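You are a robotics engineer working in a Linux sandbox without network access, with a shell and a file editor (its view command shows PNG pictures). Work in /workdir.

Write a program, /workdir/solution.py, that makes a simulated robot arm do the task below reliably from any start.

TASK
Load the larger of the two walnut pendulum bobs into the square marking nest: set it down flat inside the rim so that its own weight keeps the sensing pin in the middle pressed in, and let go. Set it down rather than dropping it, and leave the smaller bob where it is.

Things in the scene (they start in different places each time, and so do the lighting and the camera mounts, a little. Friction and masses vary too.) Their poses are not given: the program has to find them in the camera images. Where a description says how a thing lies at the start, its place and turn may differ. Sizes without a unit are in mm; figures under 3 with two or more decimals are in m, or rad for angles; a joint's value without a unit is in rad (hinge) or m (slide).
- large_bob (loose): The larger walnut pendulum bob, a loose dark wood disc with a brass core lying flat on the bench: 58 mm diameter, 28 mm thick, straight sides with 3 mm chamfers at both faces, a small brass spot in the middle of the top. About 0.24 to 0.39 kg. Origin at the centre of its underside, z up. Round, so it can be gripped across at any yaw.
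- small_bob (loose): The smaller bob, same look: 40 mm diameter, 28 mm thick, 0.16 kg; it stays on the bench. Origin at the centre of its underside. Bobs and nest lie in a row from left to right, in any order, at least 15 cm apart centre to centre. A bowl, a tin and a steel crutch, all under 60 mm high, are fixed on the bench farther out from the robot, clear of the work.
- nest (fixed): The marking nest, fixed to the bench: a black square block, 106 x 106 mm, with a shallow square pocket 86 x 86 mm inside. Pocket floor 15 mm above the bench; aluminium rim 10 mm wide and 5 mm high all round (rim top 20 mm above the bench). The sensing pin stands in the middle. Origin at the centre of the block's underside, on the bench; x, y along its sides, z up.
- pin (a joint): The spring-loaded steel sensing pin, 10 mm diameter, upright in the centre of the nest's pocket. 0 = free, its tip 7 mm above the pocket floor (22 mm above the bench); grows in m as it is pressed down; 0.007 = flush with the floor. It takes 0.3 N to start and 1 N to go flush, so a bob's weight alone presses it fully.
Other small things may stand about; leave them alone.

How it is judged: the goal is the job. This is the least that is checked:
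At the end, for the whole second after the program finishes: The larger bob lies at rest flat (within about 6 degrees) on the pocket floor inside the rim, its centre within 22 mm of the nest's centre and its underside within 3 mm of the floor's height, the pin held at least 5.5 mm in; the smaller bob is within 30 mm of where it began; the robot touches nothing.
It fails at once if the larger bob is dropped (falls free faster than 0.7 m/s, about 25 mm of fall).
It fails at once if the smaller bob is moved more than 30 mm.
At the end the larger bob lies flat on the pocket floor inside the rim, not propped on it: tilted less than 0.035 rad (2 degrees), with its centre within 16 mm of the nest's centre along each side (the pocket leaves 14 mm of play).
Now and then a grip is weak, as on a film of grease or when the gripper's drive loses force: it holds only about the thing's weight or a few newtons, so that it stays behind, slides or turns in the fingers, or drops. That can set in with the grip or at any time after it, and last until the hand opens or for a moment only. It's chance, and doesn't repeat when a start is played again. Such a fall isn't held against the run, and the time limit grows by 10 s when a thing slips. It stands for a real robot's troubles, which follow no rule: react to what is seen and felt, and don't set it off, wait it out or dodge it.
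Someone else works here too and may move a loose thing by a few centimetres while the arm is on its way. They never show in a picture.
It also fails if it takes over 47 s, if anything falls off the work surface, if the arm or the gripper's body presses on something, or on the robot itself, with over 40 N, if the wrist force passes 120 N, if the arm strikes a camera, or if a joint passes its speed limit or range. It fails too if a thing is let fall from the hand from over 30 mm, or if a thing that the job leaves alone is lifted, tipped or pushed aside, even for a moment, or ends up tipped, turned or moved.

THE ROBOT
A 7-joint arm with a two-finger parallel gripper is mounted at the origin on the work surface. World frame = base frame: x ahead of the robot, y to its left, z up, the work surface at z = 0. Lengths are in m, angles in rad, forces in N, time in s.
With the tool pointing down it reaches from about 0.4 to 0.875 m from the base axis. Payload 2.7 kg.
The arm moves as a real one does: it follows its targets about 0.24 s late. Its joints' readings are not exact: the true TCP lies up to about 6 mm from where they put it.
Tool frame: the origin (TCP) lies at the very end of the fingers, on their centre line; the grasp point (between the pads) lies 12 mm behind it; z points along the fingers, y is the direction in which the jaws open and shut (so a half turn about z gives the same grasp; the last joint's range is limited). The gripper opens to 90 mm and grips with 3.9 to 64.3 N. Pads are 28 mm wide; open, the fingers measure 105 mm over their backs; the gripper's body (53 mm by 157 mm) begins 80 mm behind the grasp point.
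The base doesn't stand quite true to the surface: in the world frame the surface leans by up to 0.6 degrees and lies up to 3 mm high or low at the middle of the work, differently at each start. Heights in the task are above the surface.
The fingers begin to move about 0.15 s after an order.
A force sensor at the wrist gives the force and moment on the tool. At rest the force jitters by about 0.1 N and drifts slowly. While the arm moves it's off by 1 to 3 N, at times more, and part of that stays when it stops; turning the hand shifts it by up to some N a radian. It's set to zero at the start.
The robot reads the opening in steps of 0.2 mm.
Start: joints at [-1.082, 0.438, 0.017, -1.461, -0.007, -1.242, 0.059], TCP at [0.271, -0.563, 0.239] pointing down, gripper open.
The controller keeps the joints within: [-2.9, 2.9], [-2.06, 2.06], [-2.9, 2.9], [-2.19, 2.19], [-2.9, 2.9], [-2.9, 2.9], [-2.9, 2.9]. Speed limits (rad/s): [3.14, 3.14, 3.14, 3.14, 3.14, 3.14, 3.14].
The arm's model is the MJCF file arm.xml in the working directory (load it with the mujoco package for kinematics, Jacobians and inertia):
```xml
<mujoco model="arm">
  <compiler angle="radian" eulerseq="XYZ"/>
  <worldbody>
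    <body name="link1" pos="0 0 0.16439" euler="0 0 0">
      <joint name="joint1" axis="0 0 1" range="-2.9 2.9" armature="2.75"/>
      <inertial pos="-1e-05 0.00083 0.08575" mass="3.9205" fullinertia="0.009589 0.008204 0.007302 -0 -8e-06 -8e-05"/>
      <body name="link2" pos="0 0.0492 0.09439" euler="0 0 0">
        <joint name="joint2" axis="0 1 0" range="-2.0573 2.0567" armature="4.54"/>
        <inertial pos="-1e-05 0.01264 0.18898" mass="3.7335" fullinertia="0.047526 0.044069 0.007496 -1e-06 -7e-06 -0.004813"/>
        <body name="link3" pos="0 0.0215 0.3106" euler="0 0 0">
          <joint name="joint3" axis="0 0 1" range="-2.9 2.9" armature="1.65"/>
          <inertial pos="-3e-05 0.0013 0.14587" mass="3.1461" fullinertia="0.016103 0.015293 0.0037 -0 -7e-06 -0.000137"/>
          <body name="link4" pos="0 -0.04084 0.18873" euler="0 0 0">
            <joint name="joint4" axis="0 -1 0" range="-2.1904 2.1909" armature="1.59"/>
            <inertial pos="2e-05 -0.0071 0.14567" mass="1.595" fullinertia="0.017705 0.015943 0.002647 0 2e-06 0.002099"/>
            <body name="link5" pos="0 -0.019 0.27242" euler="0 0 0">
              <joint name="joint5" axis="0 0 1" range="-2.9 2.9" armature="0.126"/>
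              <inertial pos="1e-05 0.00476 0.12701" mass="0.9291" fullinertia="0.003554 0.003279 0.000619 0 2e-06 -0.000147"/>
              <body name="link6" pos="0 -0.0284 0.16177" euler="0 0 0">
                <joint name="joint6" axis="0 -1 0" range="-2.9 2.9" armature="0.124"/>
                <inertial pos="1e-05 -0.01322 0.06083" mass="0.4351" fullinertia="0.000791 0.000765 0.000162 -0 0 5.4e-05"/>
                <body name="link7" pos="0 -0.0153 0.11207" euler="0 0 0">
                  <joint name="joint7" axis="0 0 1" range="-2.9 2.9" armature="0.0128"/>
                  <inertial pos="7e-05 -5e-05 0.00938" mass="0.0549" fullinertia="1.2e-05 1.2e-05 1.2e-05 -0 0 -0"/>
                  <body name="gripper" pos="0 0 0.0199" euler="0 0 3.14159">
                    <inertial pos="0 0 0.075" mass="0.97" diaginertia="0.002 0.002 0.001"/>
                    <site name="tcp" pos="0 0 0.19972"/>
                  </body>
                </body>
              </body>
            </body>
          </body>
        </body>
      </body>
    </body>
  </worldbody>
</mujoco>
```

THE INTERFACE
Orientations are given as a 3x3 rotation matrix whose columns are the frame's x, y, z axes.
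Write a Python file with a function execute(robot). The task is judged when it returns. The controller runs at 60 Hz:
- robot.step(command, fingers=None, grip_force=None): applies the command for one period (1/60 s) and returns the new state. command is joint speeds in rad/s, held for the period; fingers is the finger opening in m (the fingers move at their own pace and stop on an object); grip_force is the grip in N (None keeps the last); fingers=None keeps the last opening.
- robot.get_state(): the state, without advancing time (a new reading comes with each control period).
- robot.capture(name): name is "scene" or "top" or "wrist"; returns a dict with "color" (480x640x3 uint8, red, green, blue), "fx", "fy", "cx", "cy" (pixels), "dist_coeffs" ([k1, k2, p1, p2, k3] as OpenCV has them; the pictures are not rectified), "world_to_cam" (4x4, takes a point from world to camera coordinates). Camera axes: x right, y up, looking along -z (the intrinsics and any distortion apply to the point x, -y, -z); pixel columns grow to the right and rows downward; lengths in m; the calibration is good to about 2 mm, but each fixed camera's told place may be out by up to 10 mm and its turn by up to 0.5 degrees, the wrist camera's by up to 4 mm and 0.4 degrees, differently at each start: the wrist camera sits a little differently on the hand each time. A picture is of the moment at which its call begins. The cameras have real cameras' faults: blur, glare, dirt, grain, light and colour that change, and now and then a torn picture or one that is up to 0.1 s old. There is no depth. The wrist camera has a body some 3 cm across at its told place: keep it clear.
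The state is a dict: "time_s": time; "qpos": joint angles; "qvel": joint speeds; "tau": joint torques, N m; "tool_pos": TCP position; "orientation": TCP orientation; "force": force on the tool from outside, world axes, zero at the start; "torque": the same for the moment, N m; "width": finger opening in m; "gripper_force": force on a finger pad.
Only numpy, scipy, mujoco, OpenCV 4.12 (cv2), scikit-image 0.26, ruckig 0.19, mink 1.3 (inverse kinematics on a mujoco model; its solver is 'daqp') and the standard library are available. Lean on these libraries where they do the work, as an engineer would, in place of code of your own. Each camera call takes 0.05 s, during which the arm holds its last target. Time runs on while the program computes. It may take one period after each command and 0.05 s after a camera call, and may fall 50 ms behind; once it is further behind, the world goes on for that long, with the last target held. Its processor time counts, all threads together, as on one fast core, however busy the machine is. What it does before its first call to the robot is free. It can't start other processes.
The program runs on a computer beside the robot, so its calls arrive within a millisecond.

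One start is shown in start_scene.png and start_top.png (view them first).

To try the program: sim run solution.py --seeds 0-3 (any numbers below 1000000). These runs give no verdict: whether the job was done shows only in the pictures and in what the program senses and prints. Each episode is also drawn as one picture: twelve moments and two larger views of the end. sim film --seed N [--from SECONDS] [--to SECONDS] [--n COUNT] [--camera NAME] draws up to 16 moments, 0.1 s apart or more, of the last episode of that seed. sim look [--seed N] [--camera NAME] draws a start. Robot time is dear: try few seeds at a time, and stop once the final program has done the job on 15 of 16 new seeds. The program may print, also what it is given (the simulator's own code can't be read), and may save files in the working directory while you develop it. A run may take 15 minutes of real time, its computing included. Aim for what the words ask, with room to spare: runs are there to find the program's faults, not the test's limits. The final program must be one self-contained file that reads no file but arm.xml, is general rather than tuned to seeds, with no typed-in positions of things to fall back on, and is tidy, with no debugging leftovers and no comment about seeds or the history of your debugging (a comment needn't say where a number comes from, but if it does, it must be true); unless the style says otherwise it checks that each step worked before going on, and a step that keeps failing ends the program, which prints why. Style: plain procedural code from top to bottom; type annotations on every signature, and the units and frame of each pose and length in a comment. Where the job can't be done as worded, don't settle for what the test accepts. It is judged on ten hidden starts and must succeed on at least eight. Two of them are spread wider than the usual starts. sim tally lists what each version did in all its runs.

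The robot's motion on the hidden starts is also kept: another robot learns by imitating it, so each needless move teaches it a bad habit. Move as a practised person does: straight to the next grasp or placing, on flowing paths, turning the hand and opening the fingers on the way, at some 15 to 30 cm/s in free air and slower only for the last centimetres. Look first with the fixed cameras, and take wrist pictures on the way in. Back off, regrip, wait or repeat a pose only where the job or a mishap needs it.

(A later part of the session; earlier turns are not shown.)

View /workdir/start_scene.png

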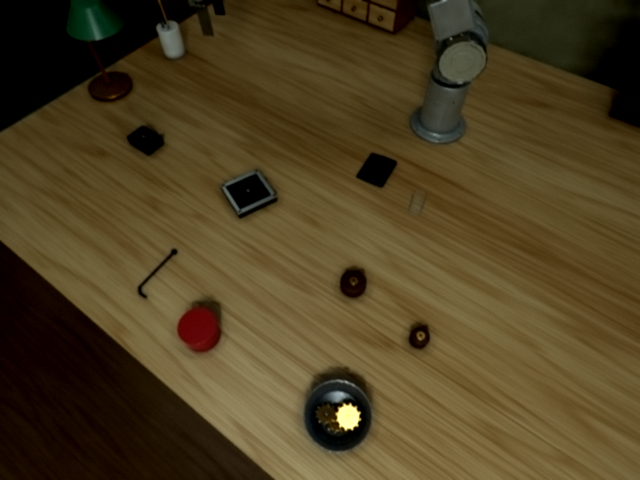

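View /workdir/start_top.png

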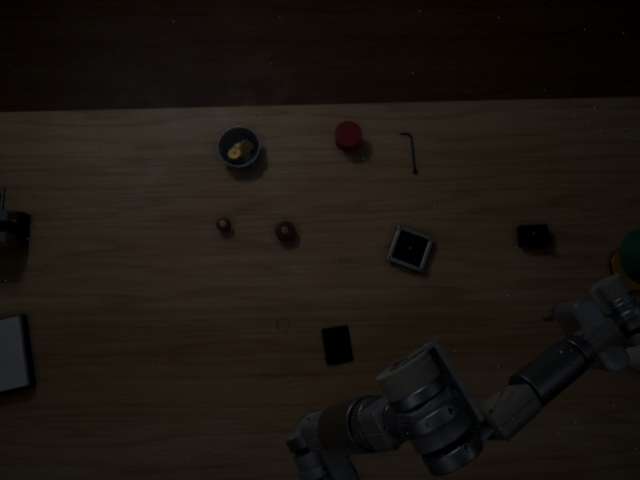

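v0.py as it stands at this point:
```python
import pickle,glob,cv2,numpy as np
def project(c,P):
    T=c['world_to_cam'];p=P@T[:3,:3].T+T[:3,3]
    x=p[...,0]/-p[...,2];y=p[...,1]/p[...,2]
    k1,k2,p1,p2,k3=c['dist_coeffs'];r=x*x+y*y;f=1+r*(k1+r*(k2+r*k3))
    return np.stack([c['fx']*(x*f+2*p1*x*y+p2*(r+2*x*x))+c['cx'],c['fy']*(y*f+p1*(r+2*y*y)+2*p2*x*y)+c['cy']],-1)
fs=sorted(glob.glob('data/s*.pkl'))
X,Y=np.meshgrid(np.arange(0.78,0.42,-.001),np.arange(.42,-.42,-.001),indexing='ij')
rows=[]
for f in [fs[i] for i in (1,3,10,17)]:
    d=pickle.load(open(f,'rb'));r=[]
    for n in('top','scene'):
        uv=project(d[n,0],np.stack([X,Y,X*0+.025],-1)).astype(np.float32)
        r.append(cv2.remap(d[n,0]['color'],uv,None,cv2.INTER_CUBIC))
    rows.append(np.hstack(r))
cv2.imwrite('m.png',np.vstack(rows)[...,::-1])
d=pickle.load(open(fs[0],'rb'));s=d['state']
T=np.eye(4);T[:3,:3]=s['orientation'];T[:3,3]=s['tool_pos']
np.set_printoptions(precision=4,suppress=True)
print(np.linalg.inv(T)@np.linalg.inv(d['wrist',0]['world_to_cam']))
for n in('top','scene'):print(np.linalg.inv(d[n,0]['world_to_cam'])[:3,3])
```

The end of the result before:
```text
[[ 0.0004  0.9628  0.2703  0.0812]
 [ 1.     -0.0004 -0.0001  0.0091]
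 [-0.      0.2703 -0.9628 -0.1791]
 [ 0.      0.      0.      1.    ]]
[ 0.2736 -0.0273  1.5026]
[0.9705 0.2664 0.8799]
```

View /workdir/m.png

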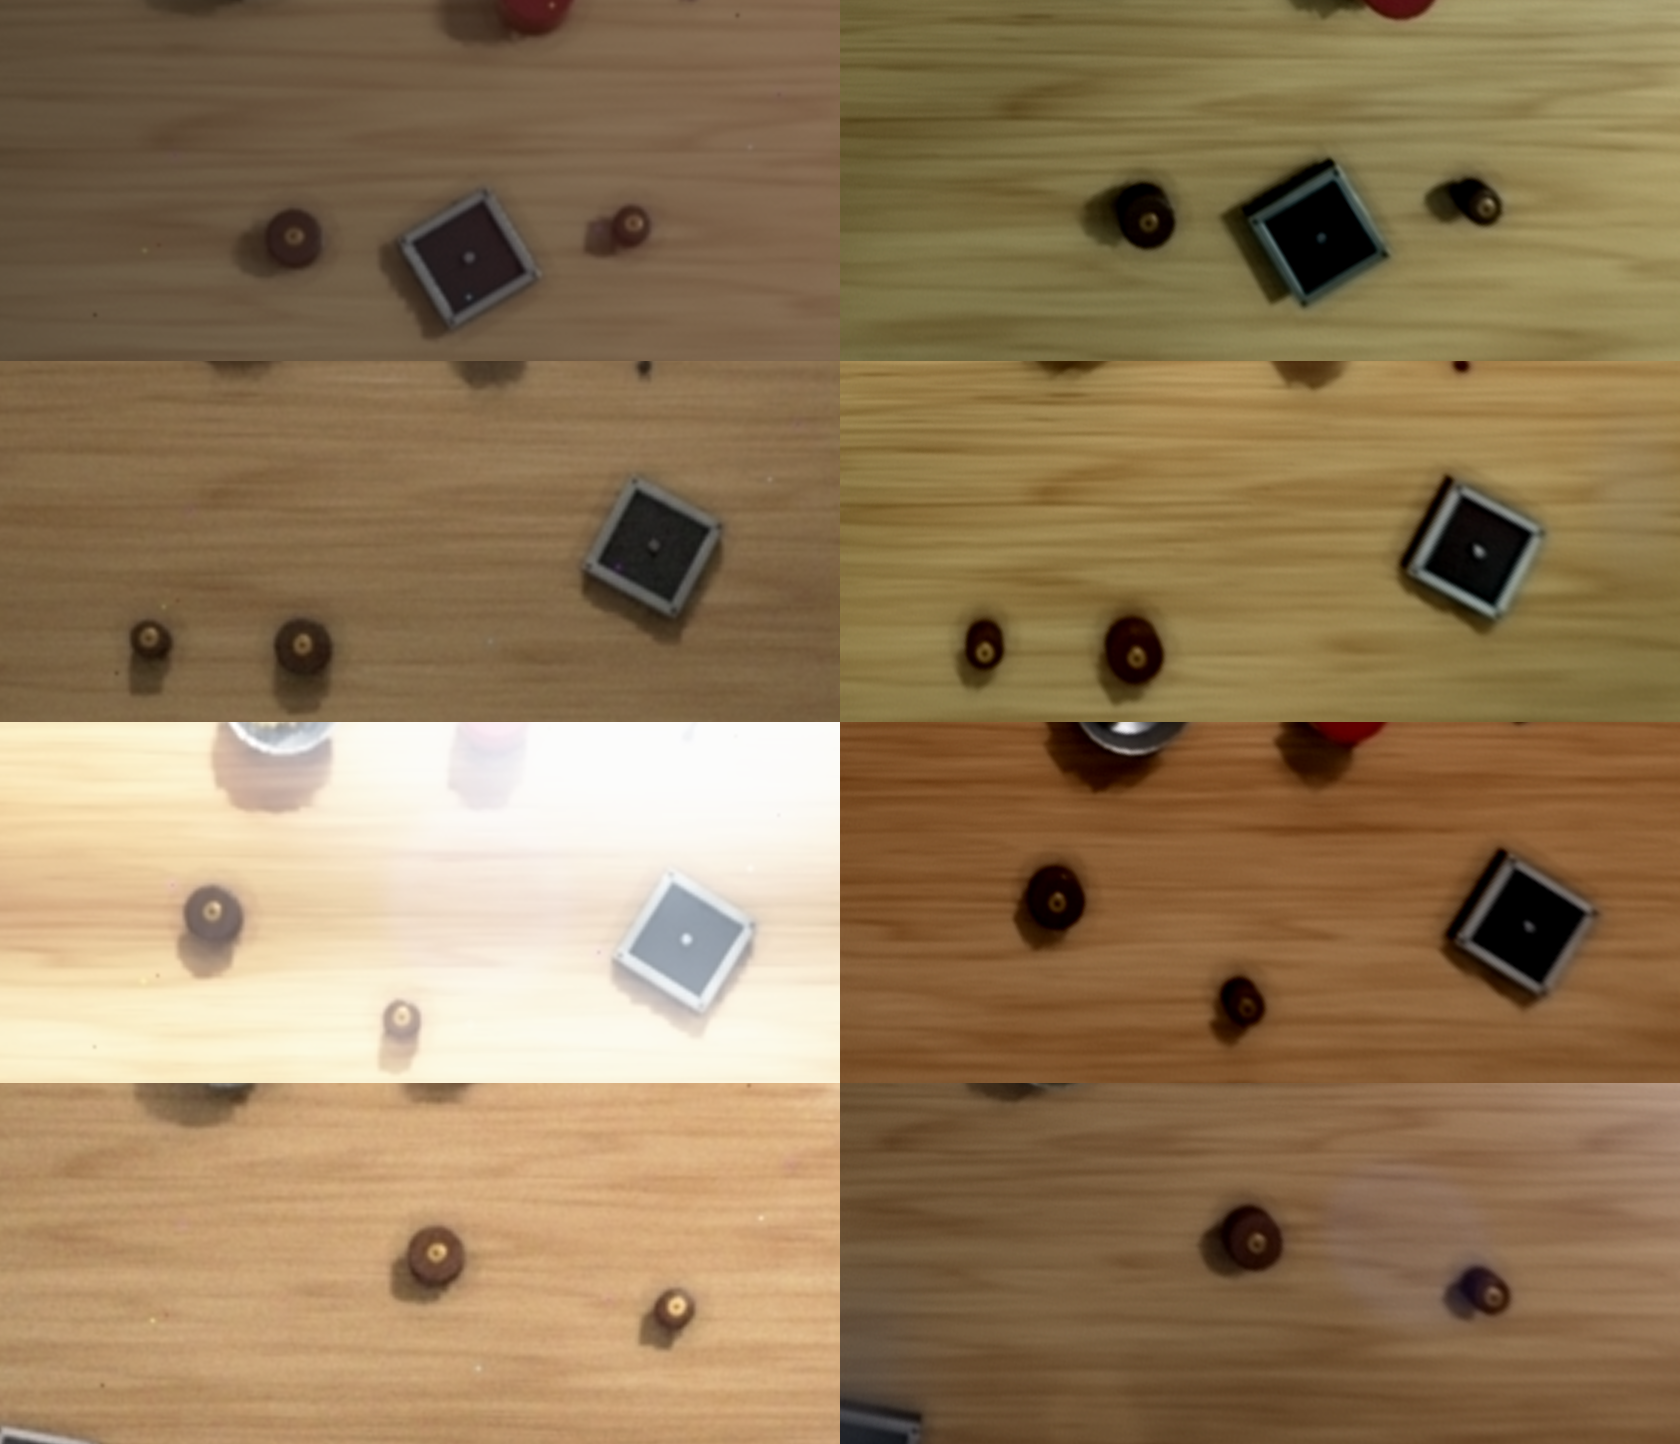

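```bash
cd /workdir; cat > v1.py <<'E'
import pickle,glob,cv2,numpy as np,time
cv2.setNumThreads(1)
from scipy.ndimage import maximum_filter
exec(open('v0.py').read().split('fs=')[0])
RES=.003
def overhead(c,xs,ys,z):
    X,Y=np.meshgrid(xs,ys,indexing='ij')
    uv=project(c,np.stack([X,Y,X*0+z],-1)).astype(np.float32)
    g=cv2.GaussianBlur(c['color'][...,1].astype(np.float32),(0,0),.6)
    return cv2.remap(g,uv,None,cv2.INTER_LINEAR,borderMode=cv2.BORDER_REPLICATE)
def bobt(R,res):
    n=int((R+.012)/res);u=np.arange(-n,n+1)*res;r=np.hypot(*np.meshgrid(u,u))
    s=lambda d:np.clip(d/res+.5,0,1)
    return (s(r-R)+s(.009-r)*.9).astype(np.float32)
def nestt(a,res):
    n=int(.066/res);u=np.arange(-n,n+1)*res;X,Y=np.meshgrid(u,u,indexing='ij')
    d=np.maximum(abs(X*np.cos(a)+Y*np.sin(a)),abs(-X*np.sin(a)+Y*np.cos(a)))
    s=lambda d:np.clip(d/res+.5,0,1)
    return (s(d-.043)-.4*s(d-.053)+.7*s(.005-np.hypot(X,Y))).astype(np.float32)
def match(im,t):
    n=t.shape[0]//2
    return np.pad(cv2.matchTemplate(im,t,cv2.TM_CCOEFF_NORMED),n)
xs=np.arange(.3,.95,RES);ys=np.arange(-.7,.7,RES)
def peaks(S,k=3):
    S=S.copy();o=[]
    for _ in range(k):
        i,j=np.unravel_index(S.argmax(),S.shape);o.append('(%.2f %.2f) %.2f'%(xs[i],ys[j],S[i,j]));S[max(0,i-20):i+20,max(0,j-20):j+20]=0
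    return ' | '.join(o)
for k,f in enumerate(sorted(glob.glob('data/s*.pkl'))):
    d=pickle.load(open(f,'rb'));t=time.process_time();M={}
    for n in('top','scene'):
        im=overhead(d[n,0],xs,ys,.025)
        M[n]=[match(im,bobt(.029,RES)),match(im,bobt(.02,RES)),np.max([match(im,nestt(a,RES)) for a in np.arange(8)*np.pi/16],0)]
    print(k,time.process_time()-t)
    for i,nm in enumerate(('L','S','N')):
        S=(maximum_filter(M['top'][i],11)+maximum_filter(M['scene'][i],11))/2
        print('  ',nm,peaks(S),'   T',peaks(M['top'][i],2),'   S',peaks(M['scene'][i],2))
E
python v1.py
```

```text
0 0.132506903
   L (0.55 -0.06) 0.77 | (0.55 -0.30) 0.75 | (0.54 -0.65) 0.54    T (0.57 -0.05) 0.80 | (0.56 -0.29) 0.70    S (0.56 -0.28) 0.81 | (0.56 -0.05) 0.75
   S (0.56 -0.30) 0.64 | (0.83 -0.26) 0.50 | (0.81 0.15) 0.49    T (0.57 -0.29) 0.69 | (0.83 -0.07) 0.53    S (0.56 -0.29) 0.60 | (0.84 -0.25) 0.51
   N (0.55 0.23) 0.88 | (0.53 -0.63) 0.71 | (0.54 -0.06) 0.66    T (0.56 0.25) 0.84 | (0.54 -0.62) 0.75    S (0.54 0.25) 0.91 | (0.85 -0.06) 0.68
1 0.02924297099999995
   L (0.55 0.11) 0.79 | (0.56 -0.22) 0.69 | (0.55 -0.57) 0.56    T (0.54 0.13) 0.83 | (0.55 -0.20) 0.70    S (0.56 0.12) 0.74 | (0.58 -0.21) 0.68
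   S (0.57 -0.22) 0.62 | (0.66 0.23) 0.53 | (0.88 0.16) 0.48    T (0.55 -0.21) 0.64 | (0.65 0.25) 0.55    S (0.58 -0.20) 0.60 | (0.68 0.24) 0.53
   N (0.53 -0.06) 0.76 | (0.55 0.12) 0.69 | (0.79 -0.13) 0.66    T (0.53 -0.05) 0.83 | (0.79 -0.11) 0.70    S (0.56 0.13) 0.70 | (0.54 -0.06) 0.69
2 0.02444452000000008
   L (0.54 0.10) 0.78 | (0.44 -0.25) 0.75 | (0.55 -0.64) 0.54    T (0.54 0.10) 0.77 | (0.44 -0.26) 0.69    S (0.46 -0.24) 0.81 | (0.56 0.12) 0.78
   S (0.45 -0.25) 0.67 | (0.70 -0.18) 0.51 | (0.39 -0.16) 0.51    T (0.45 -0.26) 0.70 | (0.38 -0.16) 0.53    S (0.46 -0.24) 0.64 | (0.73 0.61) 0.52
   N (0.57 -0.09) 0.82 | (0.54 -0.62) 0.72 | (0.54 0.10) 0.68    T (0.58 -0.08) 0.84 | (0.54 -0.62) 0.76    S (0.59 -0.07) 0.80 | (0.82 -0.03) 0.70
3 0.02637900000000004
   L (0.48 0.11) 0.79 | (0.48 0.26) 0.73 | (0.83 -0.06) 0.53    T (0.49 0.12) 0.80 | (0.50 0.27) 0.70    S (0.49 0.13) 0.78 | (0.49 0.28) 0.76
   S (0.49 0.26) 0.71 | (0.87 -0.21) 0.55 | (0.67 0.44) 0.51    T (0.50 0.27) 0.72 | (0.88 -0.22) 0.56    S (0.49 0.28) 0.69 | (0.88 -0.20) 0.53
   N (0.58 -0.23) 0.77 | (0.54 -0.60) 0.73 | (0.47 0.12) 0.68    T (0.60 -0.23) 0.78 | (0.55 -0.62) 0.78    S (0.59 -0.22) 0.77 | (0.83 -0.06) 0.71
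4 0.027875510999999964
   L (0.44 -0.03) 0.75 | (0.57 -0.30) 0.68 | (0.54 -0.64) 0.53    T (0.56 -0.29) 0.69 | (0.44 -0.02) 0.69    S (0.45 -0.02) 0.81 | (0.58 -0.29) 0.67
   S (0.44 -0.04) 0.64 | (0.71 -0.53) 0.50 | (0.38 -0.21) 0.49    T (0.44 -0.02) 0.69 | (0.55 -0.27) 0.52    S (0.45 -0.03) 0.58 | (0.72 -0.51) 0.53
   N (0.53 0.24) 0.82 | (0.54 -0.62) 0.72 | (0.57 -0.29) 0.71    T (0.54 0.25) 0.83 | (0.53 -0.61) 0.77    S (0.55 0.25) 0.81 | (0.59 -0.28) 0.74
5 0.0277817199999999
   L (0.55 0.28) 0.73 | (0.57 0.08) 0.70 | (0.83 -0.13) 0.53    T (0.58 0.09) 0.69 | (0.56 0.29) 0.68    S (0.57 0.29) 0.79 | (0.59 0.10) 0.71
   S (0.56 0.28) 0.63 | (0.89 -0.25) 0.51 | (0.65 0.49) 0.50    T (0.57 0.29) 0.60 | (0.89 -0.25) 0.53    S (0.57 0.29) 0.66 | (0.67 0.51) 0.52
   N (0.53 -0.16) 0.82 | (0.53 -0.62) 0.70 | (0.57 0.08) 0.69    T (0.55 -0.14) 0.80 | (0.53 -0.62) 0.76    S (0.55 -0.15) 0.84 | (0.58 0.10) 0.71
6 0.029274201
   L (0.50 -0.29) 0.75 | (0.59 0.03) 0.69 | (0.56 -0.60) 0.53    T (0.50 -0.29) 0.79 | (0.59 0.04) 0.64    S (0.61 0.04) 0.74 | (0.52 -0.28) 0.71
   S (0.59 0.03) 0.69 | (0.34 -0.42) 0.50 | (0.62 -0.45) 0.50    T (0.59 0.04) 0.69 | (0.33 -0.44) 0.52    S (0.61 0.05) 0.70 | (0.53 -0.26) 0.52
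   N (0.55 0.21) 0.87 | (0.55 -0.62) 0.69 | (0.87 -0.07) 0.68    T (0.56 0.22) 0.86 | (0.54 -0.62) 0.71    S (0.56 0.22) 0.87 | (0.88 -0.05) 0.70
7 0.027940571000000025
   L (0.51 -0.23) 0.76 | (0.49 -0.03) 0.75 | (0.63 -0.56) 0.53    T (0.50 -0.02) 0.77 | (0.53 -0.23) 0.70    S (0.53 -0.22) 0.82 | (0.50 -0.02) 0.74
   S (0.52 -0.23) 0.63 | (0.33 0.51) 0.50 | (0.87 -0.32) 0.50    T (0.53 -0.23) 0.67 | (0.87 0.18) 0.51    S (0.53 -0.22) 0.60 | (0.35 0.53) 0.52
   N (0.50 0.28) 0.84 | (0.53 -0.62) 0.70 | (0.48 -0.03) 0.68    T (0.52 0.29) 0.83 | (0.54 -0.62) 0.73    S (0.51 0.30) 0.84 | (0.50 -0.01) 0.69
8 0.02852936099999992
   L (0.56 0.11) 0.78 | (0.56 -0.26) 0.74 | (0.61 -0.39) 0.58    T (0.57 0.12) 0.79 | (0.57 -0.26) 0.68    S (0.57 -0.24) 0.80 | (0.57 0.12) 0.76
   S (0.56 -0.26) 0.65 | (0.37 -0.25) 0.52 | (0.55 -0.47) 0.51    T (0.58 -0.26) 0.67 | (0.71 0.33) 0.56    S (0.58 -0.25) 0.63 | (0.38 -0.24) 0.53
   N (0.49 0.30) 0.80 | (0.53 -0.60) 0.74 | (0.55 0.11) 0.69    T (0.51 0.31) 0.83 | (0.55 -0.61) 0.79    S (0.50 0.32) 0.78 | (0.57 0.12) 0.70
9 0.029838331000000107
   L (0.41 0.14) 0.78 | (0.62 -0.04) 0.73 | (0.41 -0.12) 0.55    T (0.41 0.16) 0.81 | (0.61 -0.03) 0.67    S (0.63 -0.02) 0.79 | (0.43 0.16) 0.75
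   S (0.62 -0.04) 0.70 | (0.61 -0.46) 0.47 | (0.36 0.45) 0.47    T (0.62 -0.03) 0.70 | (0.77 -0.08) 0.52    S (0.63 -0.02) 0.70 | (0.89 -0.28) 0.50
   N (0.42 -0.25) 0.84 | (0.54 -0.63) 0.69 | (0.41 0.14) 0.67    T (0.42 -0.24) 0.85 | (0.54 -0.62) 0.72    S (0.43 -0.23) 0.84 | (0.81 -0.07) 0.69
10 0.02926459200000009
   L (0.59 0.19) 0.77 | (0.48 0.01) 0.73 | (0.80 -0.08) 0.58    T (0.59 0.21) 0.78 | (0.81 -0.07) 0.68    S (0.50 0.02) 0.80 | (0.60 0.21) 0.77
   S (0.49 0.01) 0.69 | (0.87 -0.31) 0.52 | (0.80 -0.07) 0.46    T (0.48 0.02) 0.74 | (0.82 -0.06) 0.53    S (0.50 0.02) 0.64 | (0.89 -0.29) 0.53
   N (0.56 -0.28) 0.83 | (0.53 -0.62) 0.71 | (0.59 0.20) 0.70    T (0.56 -0.26) 0.85 | (0.53 -0.62) 0.74    S (0.58 -0.27) 0.82 | (0.60 0.21) 0.71
11 0.03005335099999984
   L (0.57 -0.30) 0.75 | (0.47 -0.12) 0.72 | (0.54 -0.64) 0.52    T (0.48 -0.12) 0.73 | (0.57 -0.30) 0.69    S (0.59 -0.28) 0.81 | (0.49 -0.11) 0.71
   S (0.57 -0.30) 0.67 | (0.39 0.15) 0.53 | (0.39 -0.57) 0.51    T (0.58 -0.30) 0.71 | (0.38 0.15) 0.52    S (0.59 -0.29) 0.63 | (0.51 -0.09) 0.53
   N (0.46 0.26) 0.85 | (0.54 -0.62) 0.71 | (0.47 -0.12) 0.68    T (0.47 0.27) 0.84 | (0.53 -0.61) 0.75    S (0.47 0.28) 0.85 | (0.87 -0.08) 0.70
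12 0.02689276099999982
   L (0.55 0.04) 0.68 | (0.49 -0.21) 0.67 | (0.59 -0.47) 0.56    T (0.55 0.05) 0.68 | (0.48 -0.20) 0.63    S (0.50 -0.20) 0.72 | (0.57 0.05) 0.67
   S (0.49 -0.21) 0.59 | (0.35 0.23) 0.51 | (0.68 0.28) 0.50    T (0.47 -0.19) 0.62 | (0.59 -0.47) 0.51    S (0.50 -0.20) 0.57 | (0.35 0.07) 0.53
   N (0.51 0.34) 0.86 | (0.55 0.04) 0.70 | (0.54 -0.60) 0.68    T (0.52 0.35) 0.87 | (0.53 -0.60) 0.71    S (0.53 0.35) 0.85 | (0.56 0.06) 0.71
13 0.02871026199999993
   L (0.48 0.09) 0.75 | (0.57 -0.25) 0.74 | (0.53 -0.60) 0.53    T (0.49 0.10) 0.78 | (0.59 -0.24) 0.66    S (0.58 -0.23) 0.82 | (0.49 0.10) 0.73
   S (0.57 -0.25) 0.60 | (0.65 -0.65) 0.50 | (0.49 0.10) 0.49    T (0.57 -0.23) 0.59 | (0.47 0.12) 0.49    S (0.59 -0.24) 0.60 | (0.67 -0.63) 0.53
   N (0.61 0.18) 0.83 | (0.53 -0.62) 0.74 | (0.47 0.09) 0.69    T (0.63 0.20) 0.84 | (0.55 -0.61) 0.80    S (0.62 0.19) 0.82 | (0.49 0.11) 0.71
14 0.029476221999999996
   L (0.62 0.31) 0.74 | (0.60 -0.28) 0.67 | (0.54 -0.61) 0.52    T (0.63 0.33) 0.73 | (0.60 -0.28) 0.59    S (0.64 0.33) 0.76 | (0.62 -0.27) 0.75
   S (0.61 -0.28) 0.61 | (0.40 -0.53) 0.48 | (0.51 -0.06) 0.48    T (0.59 -0.27) 0.64 | (0.53 -0.63) 0.47    S (0.62 -0.26) 0.61 | (0.42 -0.52) 0.53
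   N (0.61 0.10) 0.80 | (0.54 -0.60) 0.71 | (0.62 0.32) 0.68    T (0.62 0.11) 0.79 | (0.53 -0.61) 0.76    S (0.63 0.11) 0.80 | (0.64 0.33) 0.68
15 0.027303799999999878
   L (0.47 0.33) 0.78 | (0.57 -0.07) 0.76 | (0.54 -0.60) 0.57    T (0.47 0.34) 0.82 | (0.57 -0.06) 0.70    S (0.59 -0.05) 0.81 | (0.48 0.34) 0.74
   S (0.57 -0.07) 0.61 | (0.65 0.21) 0.51 | (0.54 -0.42) 0.49    T (0.58 -0.06) 0.61 | (0.53 -0.41) 0.53    S (0.59 -0.06) 0.60 | (0.67 -0.63) 0.51
   N (0.50 -0.26) 0.76 | (0.46 0.33) 0.69 | (0.54 -0.61) 0.69    T (0.51 -0.25) 0.82 | (0.54 -0.60) 0.74    S (0.48 0.34) 0.71 | (0.52 -0.24) 0.70
16 0.027663750000000098
   L (0.53 0.31) 0.74 | (0.46 0.01) 0.70 | (0.55 -0.63) 0.55    T (0.53 0.33) 0.71 | (0.44 0.03) 0.64    S (0.47 0.02) 0.77 | (0.55 0.32) 0.76
   S (0.46 0.01) 0.65 | (0.89 0.07) 0.49 | (0.53 -0.23) 0.47    T (0.43 0.02) 0.64 | (0.88 0.09) 0.50    S (0.47 0.02) 0.66 | (0.34 0.07) 0.55
   N (0.53 -0.25) 0.84 | (0.55 -0.62) 0.70 | (0.81 -0.15) 0.67    T (0.52 -0.23) 0.85 | (0.53 -0.60) 0.75    S (0.54 -0.24) 0.84 | (0.57 -0.60) 0.69
17 0.028395291000000045
   L (0.56 -0.23) 0.71 | (0.61 -0.00) 0.70 | (0.54 -0.62) 0.56    T (0.61 -0.02) 0.70 | (0.55 -0.25) 0.64    S (0.57 -0.22) 0.79 | (0.62 0.01) 0.71
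   S (0.55 -0.22) 0.58 | (0.38 0.11) 0.54 | (0.35 0.37) 0.51    T (0.53 -0.24) 0.63 | (0.89 -0.56) 0.58    S (0.57 -0.21) 0.57 | (0.40 0.10) 0.56
   N (0.38 0.39) 0.85 | (0.61 -0.00) 0.70 | (0.55 -0.61) 0.67    T (0.38 0.38) 0.89 | (0.53 -0.62) 0.74    S (0.40 0.40) 0.80 | (0.62 0.01) 0.71
18 0.028235601
   L (0.50 0.30) 0.70 | (0.62 -0.02) 0.68 | (0.62 0.36) 0.54    T (0.51 0.31) 0.71 | (0.61 -0.00) 0.61    S (0.63 -0.00) 0.75 | (0.52 0.31) 0.70
   S (0.62 -0.02) 0.57 | (0.38 0.15) 0.50 | (0.38 -0.58) 0.49    T (0.61 -0.00) 0.59 | (0.75 -0.56) 0.54    S (0.64 -0.01) 0.55 | (0.75 0.55) 0.53
   N (0.61 -0.27) 0.74 | (0.54 -0.60) 0.70 | (0.50 0.30) 0.68    T (0.62 -0.26) 0.82 | (0.54 -0.60) 0.75    S (0.52 0.32) 0.69 | (0.62 -0.26) 0.66
19 0.028040540999999974
   L (0.41 0.21) 0.75 | (0.49 -0.18) 0.74 | (0.70 0.20) 0.53    T (0.42 0.22) 0.78 | (0.50 -0.17) 0.69    S (0.50 -0.17) 0.78 | (0.41 0.22) 0.73
   S (0.49 -0.18) 0.63 | (0.85 0.24) 0.52 | (0.87 -0.32) 0.50    T (0.50 -0.17) 0.66 | (0.87 0.25) 0.52    S (0.50 -0.17) 0.59 | (0.85 0.23) 0.53
   N (0.51 0.06) 0.85 | (0.54 -0.61) 0.73 | (0.40 0.21) 0.68    T (0.52 0.07) 0.83 | (0.55 -0.60) 0.78    S (0.51 0.07) 0.87 | (0.85 0.01) 0.72
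```

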